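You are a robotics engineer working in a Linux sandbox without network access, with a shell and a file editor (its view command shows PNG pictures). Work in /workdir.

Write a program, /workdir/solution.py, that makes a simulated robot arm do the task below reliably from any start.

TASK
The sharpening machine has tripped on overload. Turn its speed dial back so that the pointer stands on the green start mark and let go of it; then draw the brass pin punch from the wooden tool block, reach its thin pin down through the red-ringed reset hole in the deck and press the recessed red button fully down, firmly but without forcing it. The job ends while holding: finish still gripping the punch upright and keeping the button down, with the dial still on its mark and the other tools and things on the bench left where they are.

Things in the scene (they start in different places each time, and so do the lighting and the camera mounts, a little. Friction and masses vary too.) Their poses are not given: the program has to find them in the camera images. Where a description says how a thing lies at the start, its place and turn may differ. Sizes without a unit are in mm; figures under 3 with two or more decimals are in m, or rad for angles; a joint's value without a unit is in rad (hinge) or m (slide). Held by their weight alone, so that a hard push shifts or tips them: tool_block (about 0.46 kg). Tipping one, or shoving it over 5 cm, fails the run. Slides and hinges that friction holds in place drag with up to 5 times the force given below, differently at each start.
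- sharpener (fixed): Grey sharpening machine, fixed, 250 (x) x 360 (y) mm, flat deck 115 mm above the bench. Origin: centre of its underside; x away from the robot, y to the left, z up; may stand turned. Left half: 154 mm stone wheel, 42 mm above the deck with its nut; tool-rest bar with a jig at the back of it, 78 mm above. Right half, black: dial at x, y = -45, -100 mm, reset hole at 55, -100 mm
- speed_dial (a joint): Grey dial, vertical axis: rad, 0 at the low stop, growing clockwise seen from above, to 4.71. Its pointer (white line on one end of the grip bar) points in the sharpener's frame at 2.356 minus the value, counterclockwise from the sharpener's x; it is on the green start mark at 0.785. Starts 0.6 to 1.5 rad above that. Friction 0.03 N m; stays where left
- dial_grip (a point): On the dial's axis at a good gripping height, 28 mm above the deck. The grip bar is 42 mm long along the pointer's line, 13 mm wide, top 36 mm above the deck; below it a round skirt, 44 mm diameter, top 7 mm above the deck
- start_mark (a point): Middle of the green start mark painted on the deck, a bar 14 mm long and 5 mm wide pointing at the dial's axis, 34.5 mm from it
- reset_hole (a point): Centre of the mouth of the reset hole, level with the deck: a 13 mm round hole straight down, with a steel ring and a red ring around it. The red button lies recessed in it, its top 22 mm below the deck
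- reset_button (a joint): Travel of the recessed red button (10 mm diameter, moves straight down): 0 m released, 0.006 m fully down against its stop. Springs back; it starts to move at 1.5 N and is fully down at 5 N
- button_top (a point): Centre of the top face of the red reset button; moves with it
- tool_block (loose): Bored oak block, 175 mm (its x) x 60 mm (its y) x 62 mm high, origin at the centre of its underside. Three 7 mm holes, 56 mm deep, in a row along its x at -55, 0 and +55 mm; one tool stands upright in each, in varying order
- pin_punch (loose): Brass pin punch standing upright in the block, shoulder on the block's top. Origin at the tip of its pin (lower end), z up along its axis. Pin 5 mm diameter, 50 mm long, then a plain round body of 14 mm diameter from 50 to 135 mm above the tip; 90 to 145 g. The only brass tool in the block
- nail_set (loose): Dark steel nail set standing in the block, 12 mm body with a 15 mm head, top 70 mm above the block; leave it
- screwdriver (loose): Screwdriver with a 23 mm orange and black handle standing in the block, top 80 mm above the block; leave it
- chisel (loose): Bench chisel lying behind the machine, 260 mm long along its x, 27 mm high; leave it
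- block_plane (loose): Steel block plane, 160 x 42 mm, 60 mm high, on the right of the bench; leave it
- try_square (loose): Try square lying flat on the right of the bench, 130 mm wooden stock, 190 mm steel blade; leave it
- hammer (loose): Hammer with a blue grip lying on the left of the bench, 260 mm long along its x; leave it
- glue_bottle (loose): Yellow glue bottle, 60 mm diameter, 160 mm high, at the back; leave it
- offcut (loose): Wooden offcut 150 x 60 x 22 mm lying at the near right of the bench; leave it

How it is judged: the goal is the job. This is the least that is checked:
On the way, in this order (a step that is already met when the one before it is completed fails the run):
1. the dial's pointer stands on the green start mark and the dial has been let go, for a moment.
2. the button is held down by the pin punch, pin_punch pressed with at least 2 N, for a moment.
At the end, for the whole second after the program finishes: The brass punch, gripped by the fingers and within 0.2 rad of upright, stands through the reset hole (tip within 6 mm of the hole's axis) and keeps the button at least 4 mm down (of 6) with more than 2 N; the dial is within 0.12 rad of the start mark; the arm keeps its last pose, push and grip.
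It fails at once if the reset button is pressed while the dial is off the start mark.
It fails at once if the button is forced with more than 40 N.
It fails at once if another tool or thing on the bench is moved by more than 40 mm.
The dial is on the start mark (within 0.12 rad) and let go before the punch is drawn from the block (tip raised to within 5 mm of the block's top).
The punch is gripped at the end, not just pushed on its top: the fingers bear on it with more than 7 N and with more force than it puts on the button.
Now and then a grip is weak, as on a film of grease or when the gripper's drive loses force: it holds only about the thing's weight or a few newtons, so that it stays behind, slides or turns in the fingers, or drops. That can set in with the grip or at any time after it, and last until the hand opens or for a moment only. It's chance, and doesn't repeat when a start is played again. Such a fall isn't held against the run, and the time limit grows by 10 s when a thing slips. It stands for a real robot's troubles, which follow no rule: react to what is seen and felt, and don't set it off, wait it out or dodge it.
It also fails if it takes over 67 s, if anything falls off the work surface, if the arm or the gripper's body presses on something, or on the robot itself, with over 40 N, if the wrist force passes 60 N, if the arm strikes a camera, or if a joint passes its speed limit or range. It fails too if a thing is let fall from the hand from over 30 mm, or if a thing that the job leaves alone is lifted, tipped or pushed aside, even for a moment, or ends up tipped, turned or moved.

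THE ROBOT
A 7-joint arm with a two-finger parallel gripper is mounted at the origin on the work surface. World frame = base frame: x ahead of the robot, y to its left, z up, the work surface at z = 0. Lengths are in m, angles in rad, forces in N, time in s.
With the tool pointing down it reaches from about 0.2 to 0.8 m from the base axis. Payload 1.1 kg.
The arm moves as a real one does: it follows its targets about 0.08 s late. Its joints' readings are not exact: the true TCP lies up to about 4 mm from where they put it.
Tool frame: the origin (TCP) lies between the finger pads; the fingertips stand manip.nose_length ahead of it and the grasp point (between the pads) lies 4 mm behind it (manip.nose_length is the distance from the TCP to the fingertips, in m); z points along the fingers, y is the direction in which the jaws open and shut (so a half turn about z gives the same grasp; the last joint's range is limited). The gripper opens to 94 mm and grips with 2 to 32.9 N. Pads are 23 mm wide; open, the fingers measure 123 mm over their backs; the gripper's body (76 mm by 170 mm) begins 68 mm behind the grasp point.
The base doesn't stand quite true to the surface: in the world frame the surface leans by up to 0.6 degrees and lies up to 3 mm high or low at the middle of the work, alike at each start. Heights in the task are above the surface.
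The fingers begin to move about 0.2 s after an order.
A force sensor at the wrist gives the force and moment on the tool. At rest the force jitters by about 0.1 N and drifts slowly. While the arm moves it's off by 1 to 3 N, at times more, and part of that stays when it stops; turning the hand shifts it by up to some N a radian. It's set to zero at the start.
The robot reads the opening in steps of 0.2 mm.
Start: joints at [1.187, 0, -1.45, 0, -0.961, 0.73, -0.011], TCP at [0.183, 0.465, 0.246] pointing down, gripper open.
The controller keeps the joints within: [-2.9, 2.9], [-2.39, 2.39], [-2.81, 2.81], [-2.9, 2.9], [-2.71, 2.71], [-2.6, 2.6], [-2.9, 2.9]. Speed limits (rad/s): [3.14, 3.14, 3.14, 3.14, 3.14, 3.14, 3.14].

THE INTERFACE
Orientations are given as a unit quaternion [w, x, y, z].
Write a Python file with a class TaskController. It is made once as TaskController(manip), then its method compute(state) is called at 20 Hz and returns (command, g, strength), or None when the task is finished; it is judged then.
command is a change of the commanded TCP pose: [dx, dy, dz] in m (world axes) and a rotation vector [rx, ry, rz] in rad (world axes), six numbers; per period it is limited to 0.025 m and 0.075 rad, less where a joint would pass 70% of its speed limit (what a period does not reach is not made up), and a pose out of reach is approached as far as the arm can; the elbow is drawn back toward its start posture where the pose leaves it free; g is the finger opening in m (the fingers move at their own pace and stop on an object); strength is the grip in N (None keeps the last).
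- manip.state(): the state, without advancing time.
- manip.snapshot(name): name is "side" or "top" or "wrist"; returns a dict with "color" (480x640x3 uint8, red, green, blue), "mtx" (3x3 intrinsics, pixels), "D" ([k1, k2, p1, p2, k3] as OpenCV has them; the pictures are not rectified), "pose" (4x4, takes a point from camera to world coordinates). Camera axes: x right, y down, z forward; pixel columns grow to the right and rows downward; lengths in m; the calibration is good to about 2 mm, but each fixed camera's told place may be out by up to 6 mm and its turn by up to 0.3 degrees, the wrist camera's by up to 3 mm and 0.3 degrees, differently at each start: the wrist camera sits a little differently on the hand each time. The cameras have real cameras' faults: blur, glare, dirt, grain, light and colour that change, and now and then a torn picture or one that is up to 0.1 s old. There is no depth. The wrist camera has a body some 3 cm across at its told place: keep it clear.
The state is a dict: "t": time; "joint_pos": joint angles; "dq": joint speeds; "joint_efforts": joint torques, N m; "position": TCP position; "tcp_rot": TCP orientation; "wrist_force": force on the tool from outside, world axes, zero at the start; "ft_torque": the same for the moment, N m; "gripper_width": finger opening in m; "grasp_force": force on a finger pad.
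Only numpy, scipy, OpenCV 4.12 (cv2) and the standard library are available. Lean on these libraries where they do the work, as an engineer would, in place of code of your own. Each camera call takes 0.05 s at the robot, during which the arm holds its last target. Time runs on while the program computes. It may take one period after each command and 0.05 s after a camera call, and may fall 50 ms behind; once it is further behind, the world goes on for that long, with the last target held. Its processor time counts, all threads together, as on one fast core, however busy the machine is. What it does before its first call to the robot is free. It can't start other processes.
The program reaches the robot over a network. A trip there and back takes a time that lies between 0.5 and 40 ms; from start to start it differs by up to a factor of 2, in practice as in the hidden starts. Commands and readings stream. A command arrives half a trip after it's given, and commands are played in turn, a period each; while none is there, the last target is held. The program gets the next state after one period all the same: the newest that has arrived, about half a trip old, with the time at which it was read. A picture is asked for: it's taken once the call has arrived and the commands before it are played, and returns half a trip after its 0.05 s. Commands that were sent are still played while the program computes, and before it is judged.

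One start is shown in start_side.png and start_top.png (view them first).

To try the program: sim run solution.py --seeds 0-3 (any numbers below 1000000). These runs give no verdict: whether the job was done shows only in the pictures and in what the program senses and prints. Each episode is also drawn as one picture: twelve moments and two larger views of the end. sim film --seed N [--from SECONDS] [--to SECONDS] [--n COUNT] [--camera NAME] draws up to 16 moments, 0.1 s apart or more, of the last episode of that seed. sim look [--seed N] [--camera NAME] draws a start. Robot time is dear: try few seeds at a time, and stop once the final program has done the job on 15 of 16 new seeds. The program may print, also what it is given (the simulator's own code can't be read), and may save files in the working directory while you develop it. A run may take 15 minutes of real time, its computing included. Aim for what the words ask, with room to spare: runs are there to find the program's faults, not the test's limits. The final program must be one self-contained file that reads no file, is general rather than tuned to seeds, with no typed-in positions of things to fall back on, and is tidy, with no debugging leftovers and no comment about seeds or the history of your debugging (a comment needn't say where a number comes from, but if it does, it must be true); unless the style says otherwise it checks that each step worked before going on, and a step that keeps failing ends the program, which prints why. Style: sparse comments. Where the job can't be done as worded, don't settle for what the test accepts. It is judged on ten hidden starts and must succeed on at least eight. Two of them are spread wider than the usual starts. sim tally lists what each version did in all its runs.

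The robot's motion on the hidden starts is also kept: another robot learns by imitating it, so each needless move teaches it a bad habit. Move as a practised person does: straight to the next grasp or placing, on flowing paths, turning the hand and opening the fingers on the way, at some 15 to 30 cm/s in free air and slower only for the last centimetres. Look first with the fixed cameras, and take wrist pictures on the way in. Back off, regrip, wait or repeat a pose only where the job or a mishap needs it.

View /workdir/start_side.png

View /workdir/start_top.png

```bash
cd /workdir; ls -la; sim --help; nproc; python3 -V
```

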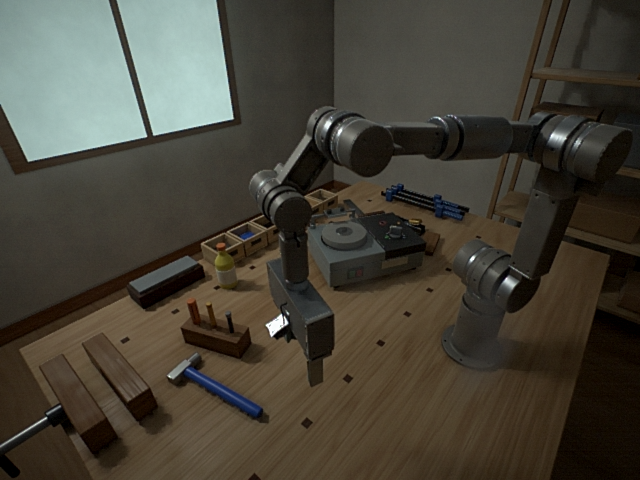

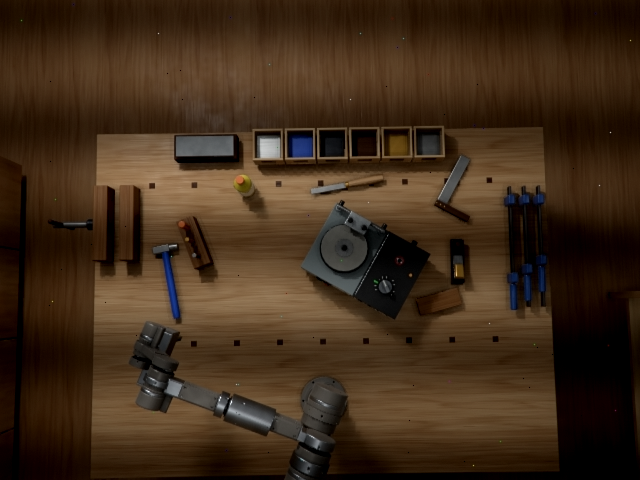

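```text
total 728
drwxr-xr-x  3 agent agent   4096 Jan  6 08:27 .
drwxr-xr-x 23 root  root    4096 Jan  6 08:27 ..
drwxr-xr-x  2 agent agent   4096 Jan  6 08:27 pics
-rw-r--r--  1 agent agent 403149 Jan  1  1970 start_side.png
-rw-r--r--  1 agent agent 326622 Jan  1  1970 start_top.png
usage: sim [-h] {run,look,film,tally} ...

positional arguments:
  {run,look,film,tally}

options:
  -h, --help            show this help message and exit
4
Python 3.13.15
```

```bash
cd /workdir; for c in run look film tally; do sim $c --help; done; ls pics; python3 -c "import cv2,scipy,numpy;print(cv2.__version__,scipy.__version__,numpy.__version__)"; python3 -c "import matplotlib"; sim tally
```

```text
usage: sim run [-h] [--seeds SEEDS] [--film] program

positional arguments:
  program

options:
  -h, --help     show this help message and exit
  --seeds SEEDS
  --film
usage: sim look [-h] [--seed SEED] [--camera CAMERA]

options:
  -h, --help       show this help message and exit
  --seed SEED
  --camera CAMERA
usage: sim film [-h] [--seed SEED] [--from START] [--to STOP] [--n N]
                [--camera CAMERA]

options:
  -h, --help       show this help message and exit
  --seed SEED
  --from START
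  --to STOP
  --n N
  --camera CAMERA
usage: sim tally [-h] [program]

positional arguments:
  program

options:
  -h, --help  show this help message and exit
4.12.0 1.16.1 2.3.5
no runs yet
Traceback (most recent call last):
  File "<string>", line 1, in <module>
    import matplotlib
ModuleNotFoundError: No module named 'matplotlib'
```

```bash
cd /workdir; mkdir -p data; cat > probe0.py <<'E'
import numpy as np, pickle, glob
class TaskController:
    def __init__(s, m):
        s.m=m
        print([a for a in dir(m) if not a.startswith('_')], m.nose_length)
    def compute(s, st):
        d={n:s.m.snapshot(n) for n in ('top','side','wrist')}
        d['top2']=s.m.snapshot('top');d['side2']=s.m.snapshot('side')
        d['st']=st
        k=len(glob.glob('/workdir/data/start*.pkl'))
        pickle.dump(d,open('/workdir/data/start%02d.pkl'%k,'wb'))
        np.set_printoptions(precision=4,suppress=True)
        if k==0:
          print(st)
          for n in ('top','side','wrist'): print(n,d[n]['mtx'],d[n]['D'],d[n]['pose'],sep='\n')
        return None
E
time sim run probe0.py --seeds 0-0; ls data pics
```

```text
seed 0: ran (1.75 s)
  peaks (forces smoothed over 0.04 s; joint_speed as a share of its limit): {'wrist_N': 0.02, 'joint_speed': 0.0}
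  printed:
    ['Unreachable', 'nose_length', 'snapshot', 'state'] 0.008
    {'t': 0.0, 'joint_pos': array([ 1.1865,  0.001 , -1.4515,  0.0001, -0.9613,  0.7296, -0.0105]), 'dq': array([-0.0019, -0.0008, -0.0016, -0.0005,  0.001 ,  0.003 ,  0.0004]), 'joint_efforts': array([  0.1036, -20.4261,  15.7881,  -0.4234,   1.3404,   0.0043,
             0.0039]), 'position': array([0.1824, 0.4651, 0.2457]), 'tcp_rot': array([-0.0008, -0.5634,  0.8262, -0.0005]), 'wrist_force': array([0., 0., 0.]), 'ft_torque': array([-0.0034, -0.0022, -0.0051]), 'grasp_force': 0.0, 'gripper_width': 0.093972}
    top
    [[600.9   0.  331.6]
     [  0.  600.9 251.7]
     [  0.    0.    1. ]]
    [0.0297 0.     0.     0.     0.    ]
    [[-0.0073 -0.9946  0.1038  0.3136]
     [-1.      0.0075  0.0007 -0.0397]
     [-0.0014 -0.1038 -0.9946  2.1083]
     [ 0.      0.      0.      1.    ]]
    side
    [[347.22     0.     337.1933]
     [  0.     347.22   243.2133]
     [  0.       0.       1.    ]]
    [0. 0. 0. 0. 0.]
    [[-0.7684 -0.3381  0.5433 -0.1286]
     [-0.6399  0.3951 -0.6591  0.7532]
     [ 0.0081 -0.8542 -0.5199  0.7246]
     [ 0.      0.      0.      1.    ]]
    wrist
    [[432.4   0.  320.5]
     [  0.  432.2 239.9]
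     [  0.    0.    1. ]]
    [-0.028   0.0185  0.      0.      0.    ]
    [[ 0.9306 -0.3546 -0.0906  0.1975]
     [-0.366  -0.9017 -0.2301  0.5287]
     [-0.      0.2473 -0.9689  0.3907]
     [ 0.      0.      0.      1.    ]]
1 run
data:
start00.pkl

pics:

real	0m9.344s
user	0m0.060s
sys	0m0.003s
```

```bash
cd /workdir; sim run probe0.py --seeds 1-11 | grep seed; cat > v.py <<'E'
import pickle,cv2,numpy as np,glob
ims=[];ims2=[]
for f in sorted(glob.glob('data/start*.pkl')):
    d=pickle.load(open(f,'rb'))
    ims.append(d['top']['color'][110:400,80:560]);ims2.append(d['side']['color'][150:440,100:580])
    print(d['top']['pose'][:3,3].round(3),d['side']['pose'][:3,3].round(3),d['top']['mtx'][0],d['side']['mtx'][0],d['wrist']['mtx'][0],d['wrist']['pose'][:3,3].round(4))
for n,i in (('a',ims),('b',ims2)):
  cv2.imwrite(n+'.png',np.vstack([np.hstack(i[k:k+3]) for k in range(0,12,3)])[...,::-1])
d=pickle.load(open('data/start00.pkl','rb'));cv2.imwrite('c.png',d['wrist']['color'][...,::-1])
E
python3 v.py
```

View /workdir/a.png

View /workdir/b.png

View /workdir/c.png

```text
seed 1: ran (1.75 s)
seed 2: ran (1.67 s)
seed 3: ran (1.72 s)
seed 4: ran (1.68 s)
seed 5: ran (1.67 s)
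seed 6: ran (1.71 s)
seed 7: ran (1.75 s)
seed 8: ran (1.72 s)
seed 9: ran (1.67 s)
seed 10: ran (1.74 s)
seed 11: ran (1.67 s)
[ 0.314 -0.04   2.108] [-0.129  0.753  0.725] [600.9   0.  331.6] [347.22         0.         337.19333333] [432.4   0.  320.5] [0.1975 0.5287 0.3907]
[ 0.297 -0.042  2.133] [-0.114  0.74   0.754] [600.9   0.  331.6] [347.22         0.         337.19333333] [432.4   0.  320.5] [0.1975 0.5287 0.3907]
[ 0.296 -0.029  2.129] [-0.129  0.768  0.739] [600.9   0.  331.6] [347.22         0.         337.19333333] [432.4   0.  320.5] [0.1975 0.5287 0.3907]
[ 0.307 -0.012  2.135] [-0.133  0.771  0.761] [600.9   0.  331.6] [347.22         0.         337.19333333] [432.4   0.  320.5] [0.1975 0.5287 0.3907]
[ 0.32  -0.029  2.136] [-0.149  0.777  0.725] [600.9   0.  331.6] [347.22         0.         337.19333333] [432.4   0.  320.5] [0.1975 0.5287 0.3907]
[ 0.333 -0.043  2.123] [-0.129  0.754  0.738] [600.9   0.  331.6] [347.22         0.         337.19333333] [432.4   0.  320.5] [0.1975 0.5287 0.3907]
[ 0.293 -0.039  2.113] [-0.147  0.749  0.745] [600.9   0.  331.6] [347.22         0.         337.19333333] [432.4   0.  320.5] [0.1975 0.5287 0.3907]
[ 0.306 -0.017  2.12 ] [-0.146  0.764  0.744] [600.9   0.  331.6] [347.22         0.         337.19333333] [432.4   0.  320.5] [0.1975 0.5287 0.3907]
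[ 0.328 -0.021  2.125] [-0.114  0.755  0.763] [600.9   0.  331.6] [347.22         0.         337.19333333] [432.4   0.  320.5] [0.1975 0.5287 0.3907]
[ 0.333 -0.039  2.14 ] [-0.112  0.772  0.764] [600.9   0.  331.6] [347.22         0.         337.19333333] [432.4   0.  320.5] [0.1975 0.5287 0.3907]
[ 0.303 -0.037  2.14 ] [-0.122  0.751  0.767] [600.9   0.  331.6] [347.22         0.         337.19333333] [432.4   0.  320.5] [0.1975 0.5287 0.3907]
[ 0.306 -0.03   2.134] [-0.116  0.77   0.747] [600.9   0.  331.6] [347.22         0.         337.19333333] [432.4   0.  320.5] [0.1975 0.5287 0.3907]
```

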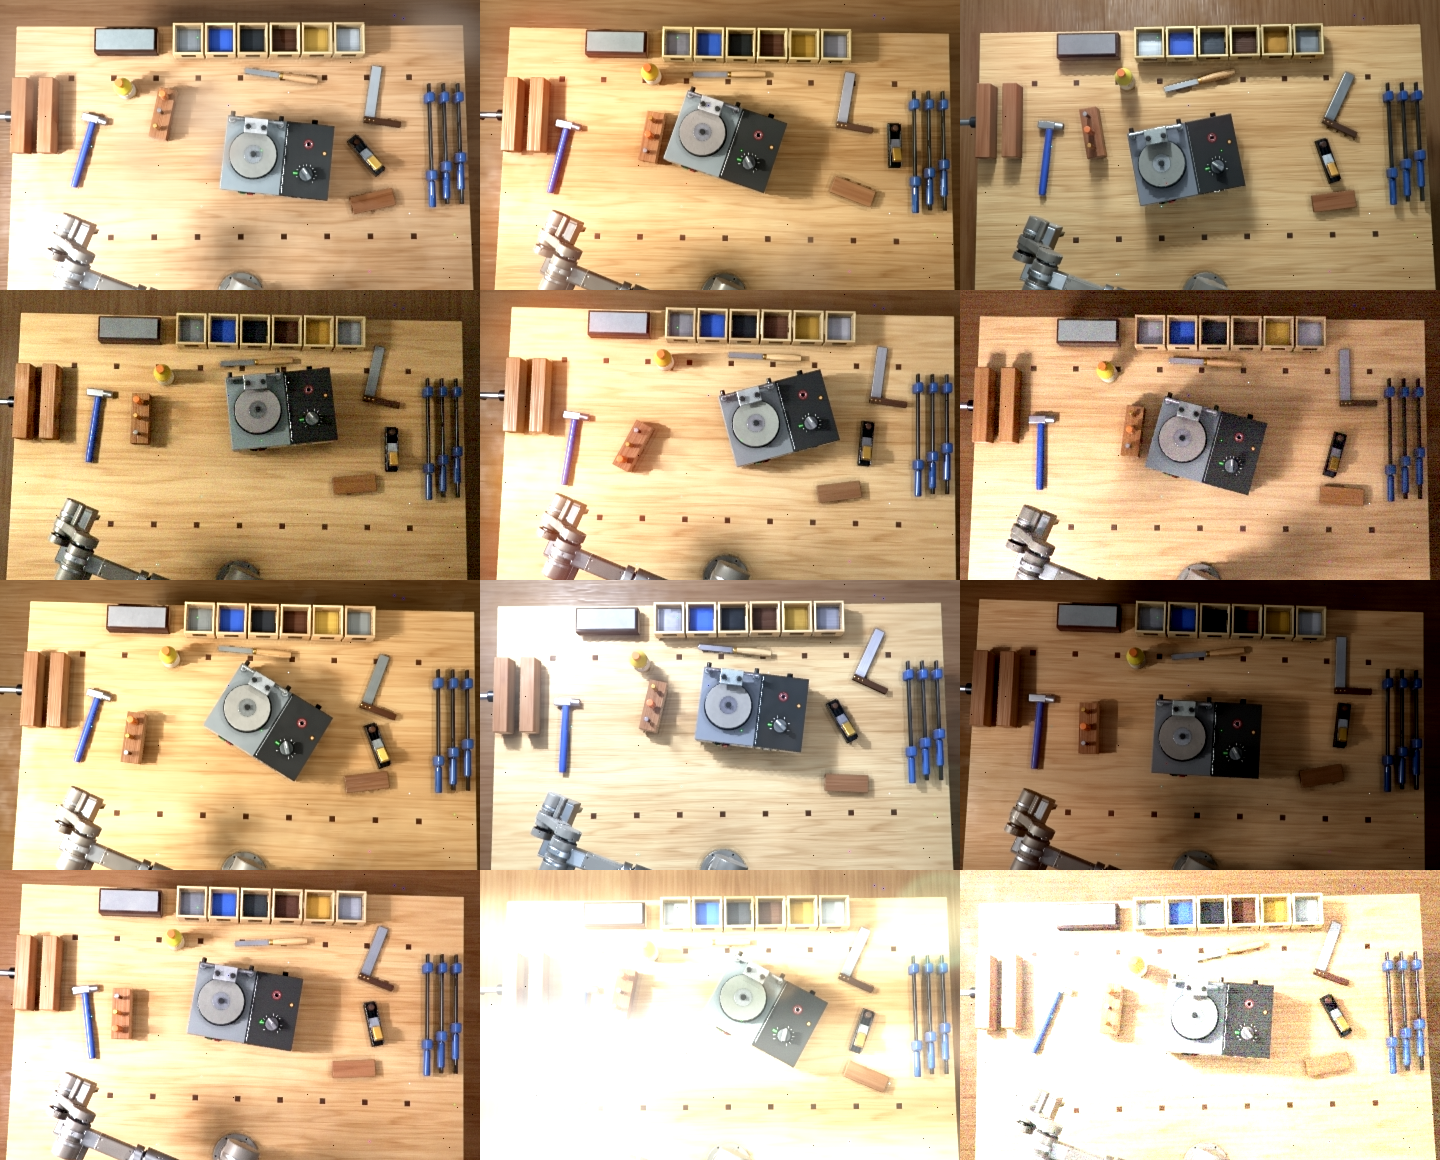

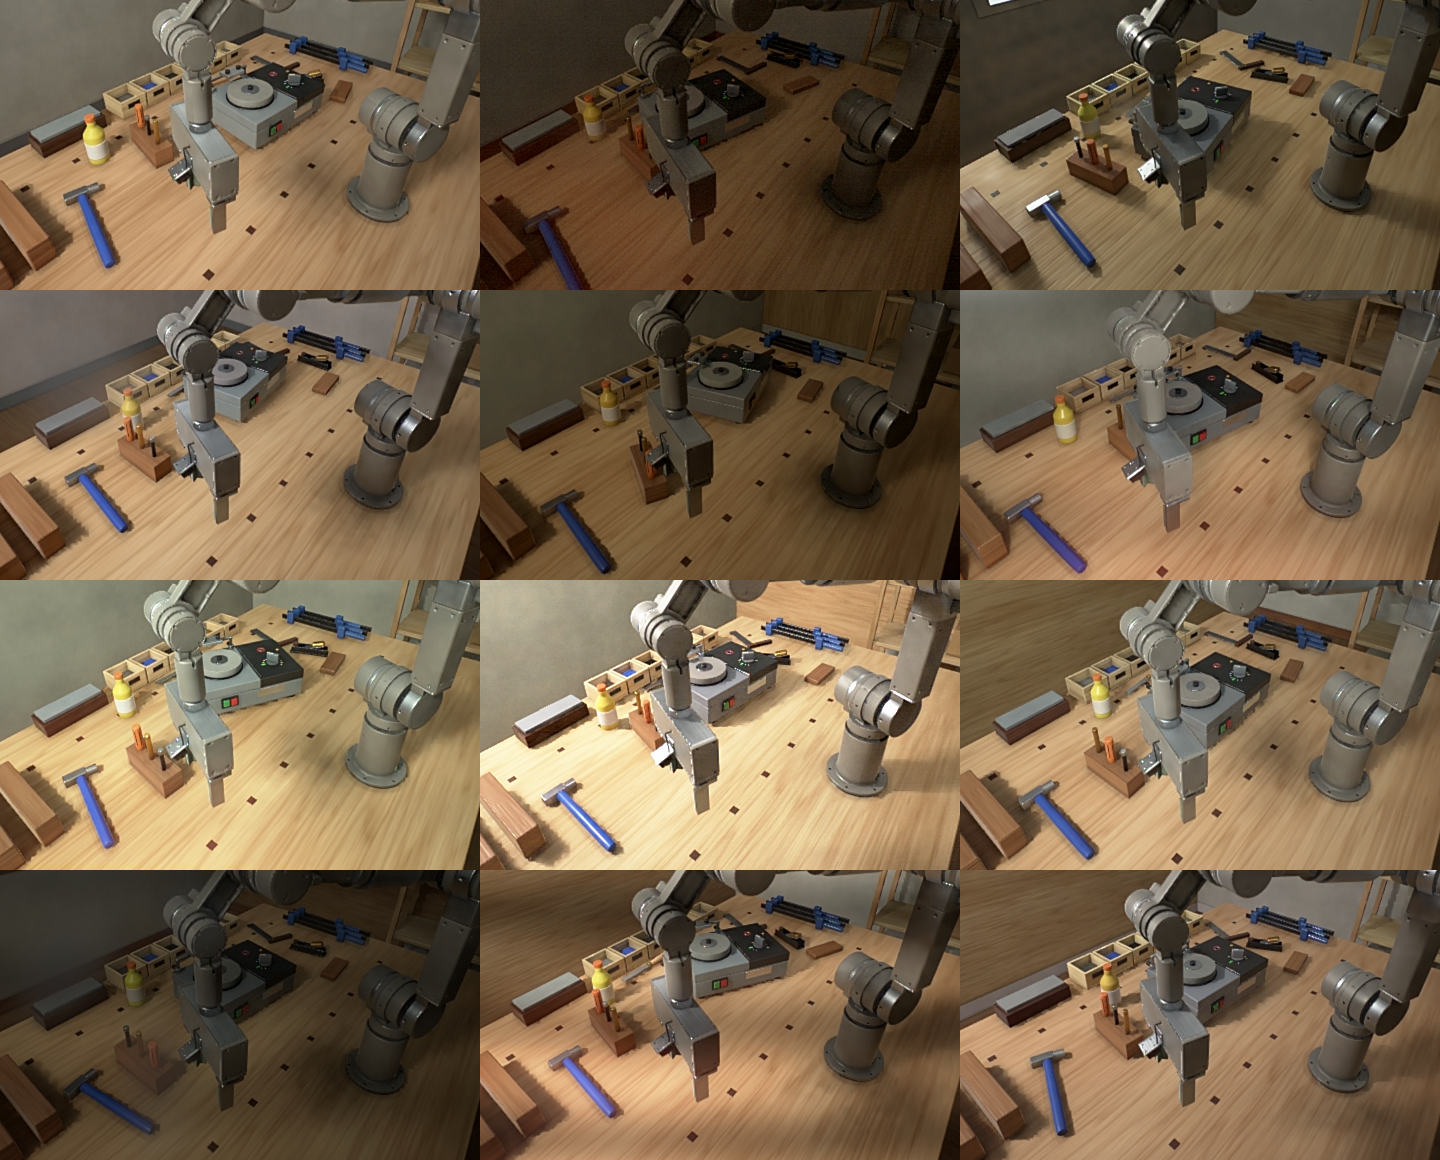

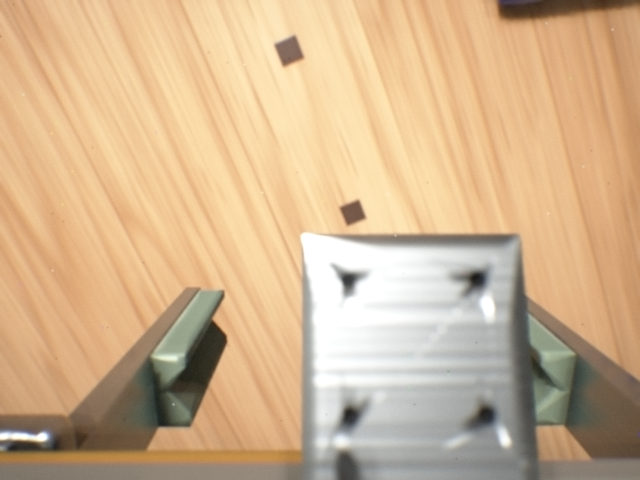

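```bash
cd /workdir; cat > v.py <<'E'
import pickle,cv2,numpy as np,glob
from scipy.spatial.transform import Rotation as R
np.set_printoptions(precision=4,suppress=True)
ims=[];ims2=[]
for f in sorted(glob.glob('data/start*.pkl')):
    d=pickle.load(open(f,'rb'))
    ims.append(cv2.resize(d['wrist']['color'],(480,360)))
    st=d['st'];T=np.eye(4);T[:3,:3]=R.from_quat(st['tcp_rot'],scalar_first=True).as_matrix();T[:3,3]=st['position']
    X=np.linalg.inv(T)@d['wrist']['pose']
print(T,X)
cv2.imwrite('a.png',np.vstack([np.hstack(ims[k:k+3]) for k in range(0,12,3)])[...,::-1])
o=[]
for k in (0,8,10,11):
  d=pickle.load(open('data/start%02d.pkl'%k,'rb'))
  o.append(np.hstack([cv2.resize(d[n]['color'][170:330,170:450],None,fx=3,fy=3,interpolation=cv2.INTER_CUBIC) for n in('top','top2')]))
cv2.imwrite('b.png',np.vstack(o)[...,::-1])
E
python3 v.py
```

View /workdir/a.png

View /workdir/b.png

```text
[[-0.3651 -0.931  -0.0008  0.1824]
 [-0.931   0.3651 -0.0017  0.4651]
 [ 0.0018  0.0001 -1.      0.2457]
 [ 0.      0.      0.      1.    ]] [[ 0.0009  0.9694  0.2455 -0.0645]
 [-1.      0.0009  0.0002  0.0092]
 [-0.0001 -0.2455  0.9694 -0.1452]
 [ 0.      0.      0.      1.    ]]
```

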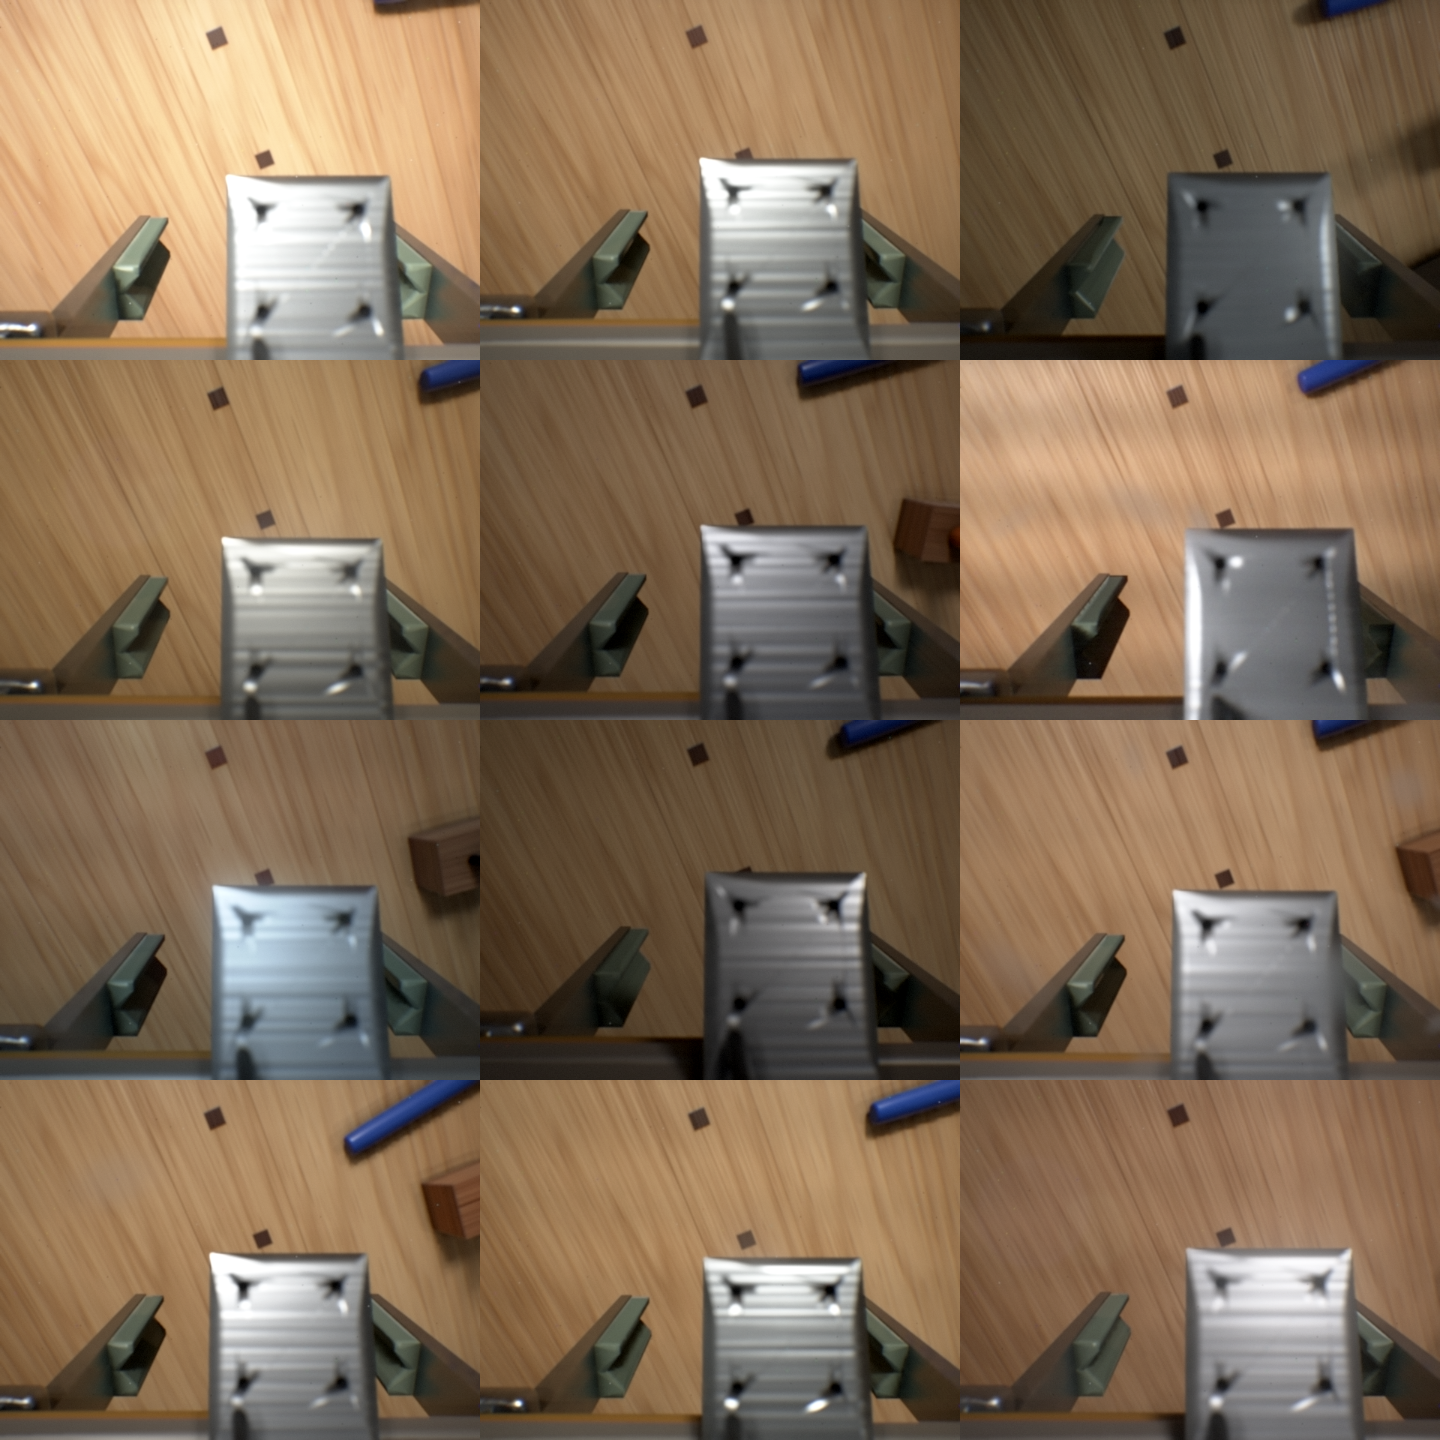

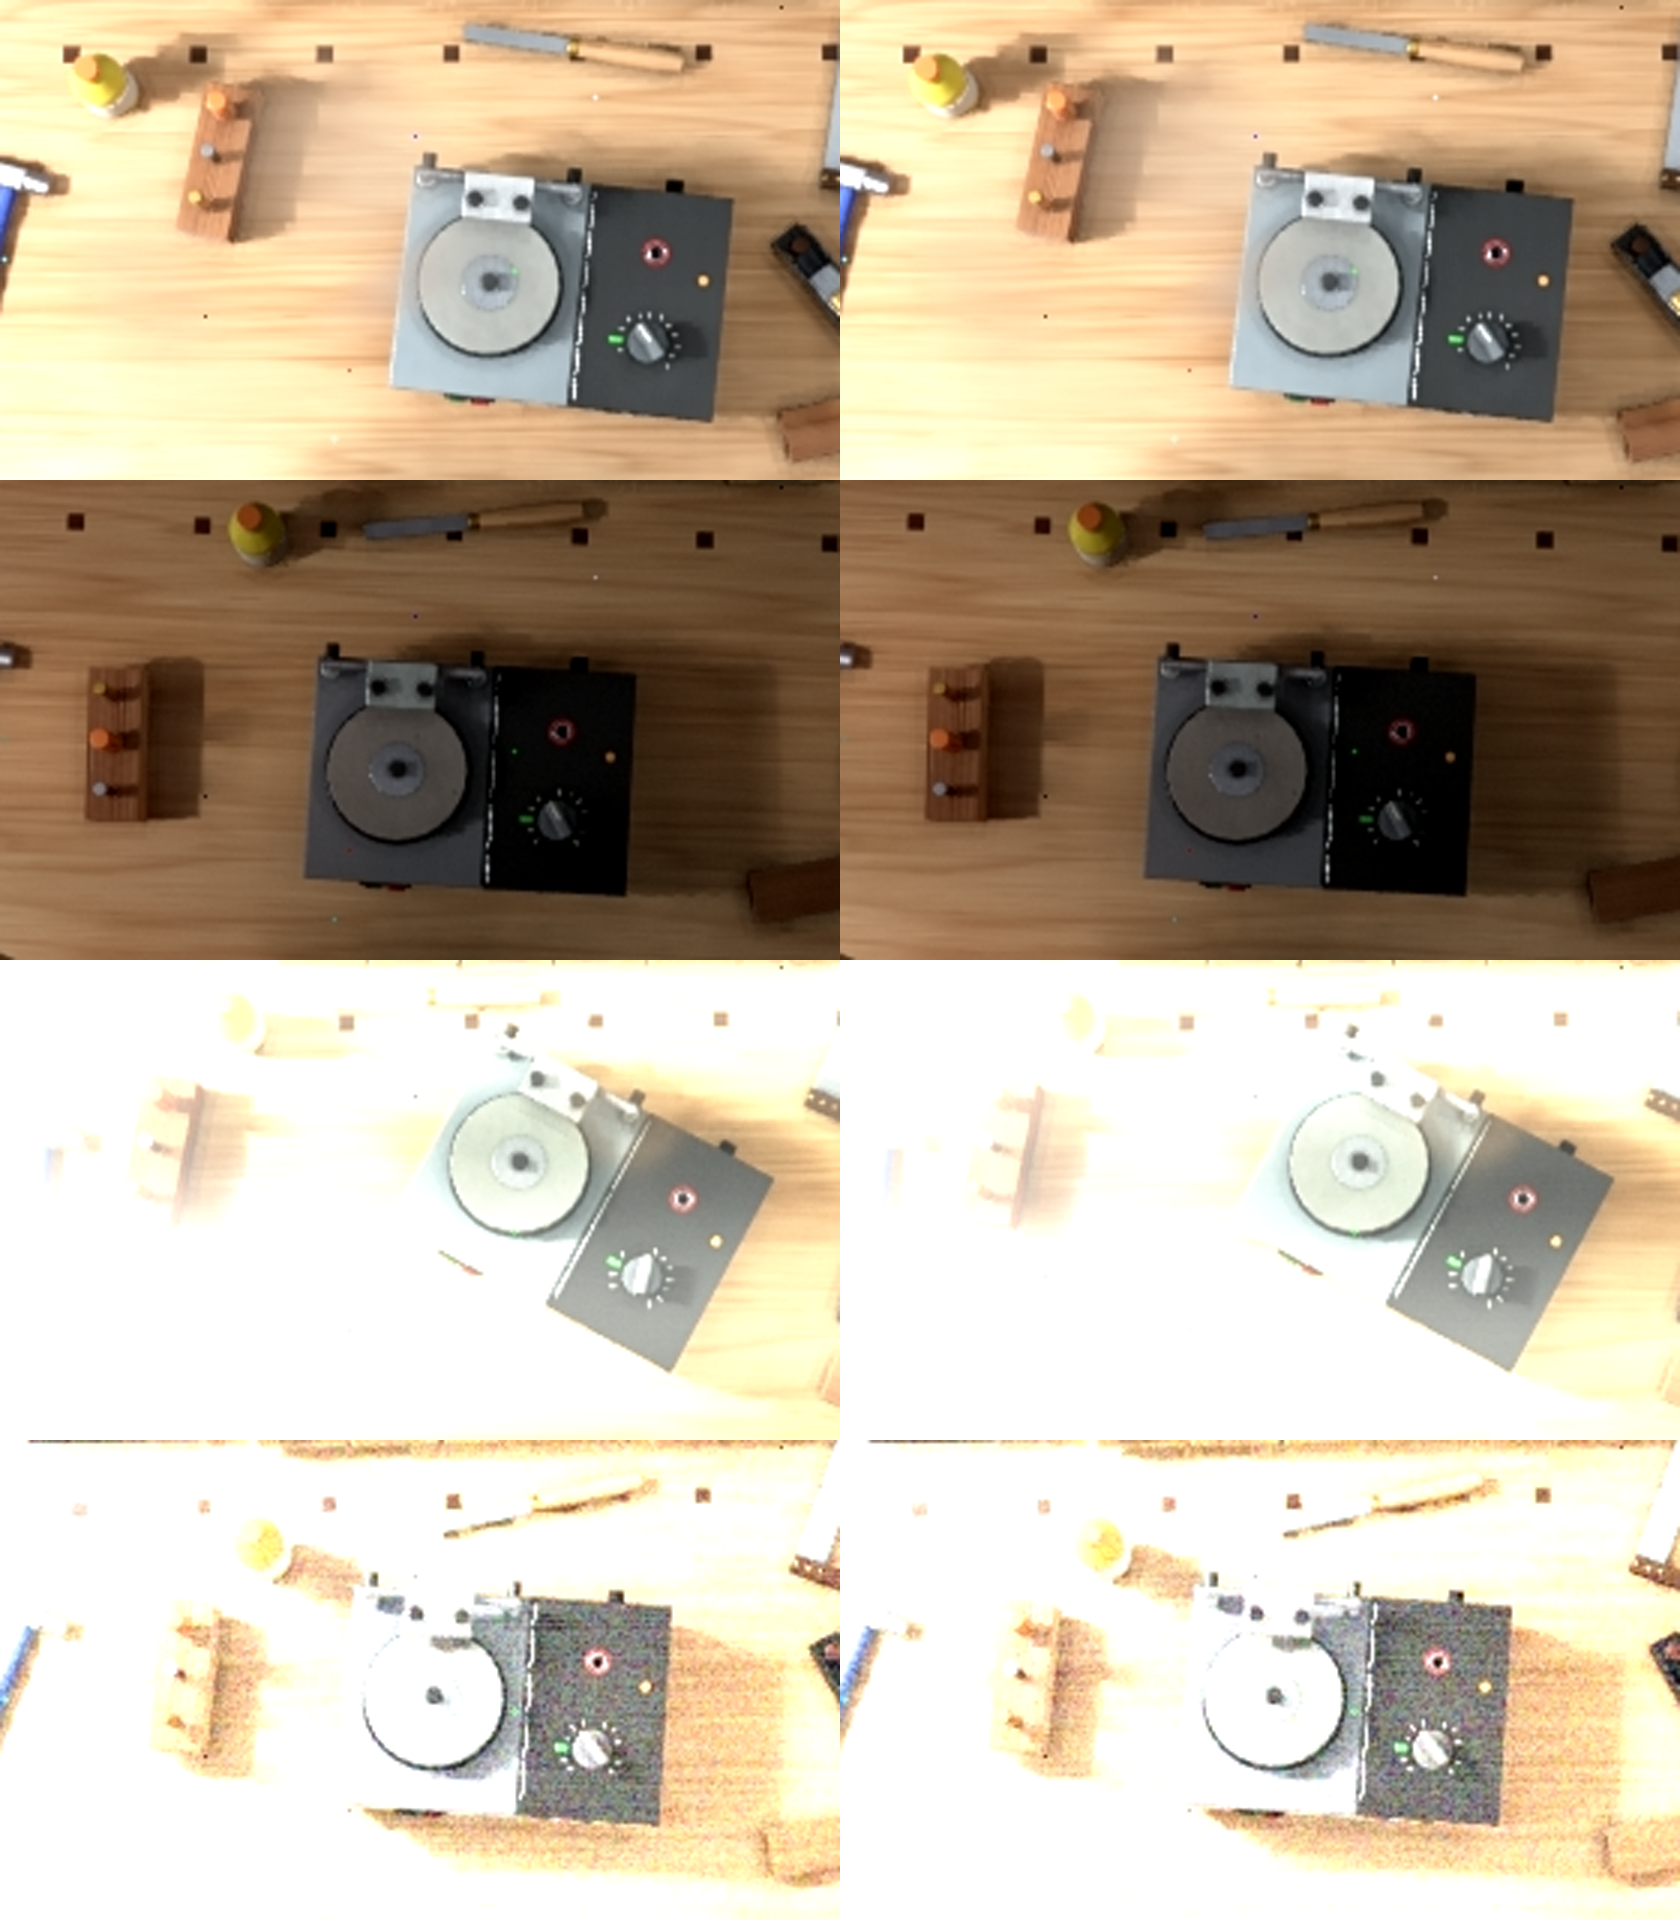

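```bash
cd /workdir; cat > lib.py <<'E'
import cv2,numpy as np,pickle,glob
from scipy.spatial.transform import Rotation as Rot
np.set_printoptions(precision=4,suppress=True,linewidth=160)
def rot2(a): return np.array([[np.cos(a),-np.sin(a)],[np.sin(a),np.cos(a)]])
def project(s,P):
    P=np.asarray(P,np.float32);T=s['pose'].astype(np.float32)
    c=(P-T[:3,3])@T[:3,:3]
    z=np.maximum(c[...,2],1e-3);x=c[...,0]/z;y=c[...,1]/z;r=np.minimum(x*x+y*y,2)
    D=s['D'];K=s['mtx'];f=1+r*(float(D[0])+r*float(D[1]))
    return np.stack([float(K[0,0])*x*f+float(K[0,2]),float(K[1,1])*y*f+float(K[1,2])],-1)
def ortho(s,c,yaw,z,half,res,img=None):
    u=np.arange(-half[0],half[0]+res/2,res);v=np.arange(-half[1],half[1]+res/2,res)
    g=np.stack(np.meshgrid(u,v,indexing='ij'),-1)@rot2(yaw).T+c[:2]
    uv=project(s,np.dstack([g,np.full(g.shape[:2],z)]))
    return cv2.remap(s['color'] if img is None else img,uv,None,cv2.INTER_LINEAR),g
def load(k): return pickle.load(open('data/start%02d.pkl'%k,'rb'))
def find_machine(s):
    res=.0025
    im,g=ortho(s,np.array([.5,-.08]),0,.115,(.35,.45),res)
    im=im.astype(np.float32)
    grey=im.mean(2)
    bg=cv2.medianBlur(im.astype(np.uint8),21).astype(np.float32)
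    d=cv2.GaussianBlur(im-bg,(0,0),1.0)
    red=cv2.GaussianBlur(d[...,0]-d[...,1],(0,0),2.5)
    green=d[...,1]-np.maximum(d[...,0],d[...,2])
    cool=cv2.GaussianBlur(bg[...,2]-bg[...,0],(0,0),3)
    best=None
    gm=cv2.dilate(green,np.ones((9,9)))
    ii=np.argwhere((green==gm)&(green>0));ii=ii[np.argsort(-green[tuple(ii.T)])[:12]]
    out=[]
    for i in ii:
        for yaw in np.arange(-1.5,1.5,.02):
            j=np.round(i+rot2(yaw)@[.1,-.0345]/res).astype(int)
            if (j<0).any() or (j>=red.shape).any(): continue
            out.append((green[tuple(i)]*red[tuple(j)],yaw,g[tuple(i)]-rot2(yaw)@[-.045,-.0655]))
    return max(out,key=lambda o:o[0])
E
cat > v.py <<'E'
from lib import *
o=[]
for k in range(12):
    s=load(k)['top'];sc,yaw,c=find_machine(s);print(k,sc,yaw,c)
    o.append(ortho(s,c,yaw,.115,(.15,.2),.001)[0][::-1,::-1])
cv2.imwrite('a.png',np.vstack([np.hstack(o[k:k+4]) for k in range(0,12,4)])[...,::-1])
E
python3 v.py
```

View /workdir/a.png

```text
0 2126.703 -0.17999999999999883 [ 0.4735 -0.1236]
1 1871.0636 -0.23999999999999888 [0.5218 0.0079]
2 1376.7393 0.12000000000000144 [0.4643 0.0679]
3 1177.5426 0.04000000000000137 [ 0.6148 -0.1378]
4 1838.8439 0.22000000000000153 [ 0.5596 -0.1738]
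5 1661.4213 -0.17999999999999883 [ 0.476  -0.0211]
6 2626.2375 -0.4599999999999991 [ 0.5219 -0.0638]
7 2171.088 -0.19999999999999885 [ 0.5571 -0.1047]
8 620.22144 0.04000000000000137 [ 0.4573 -0.0253]
9 3392.3542 -0.1399999999999988 [ 0.5187 -0.0139]
10 739.4826 -0.5799999999999992 [ 0.521  -0.1299]
11 1162.2577 -0.11999999999999877 [ 0.5075 -0.0554]
```

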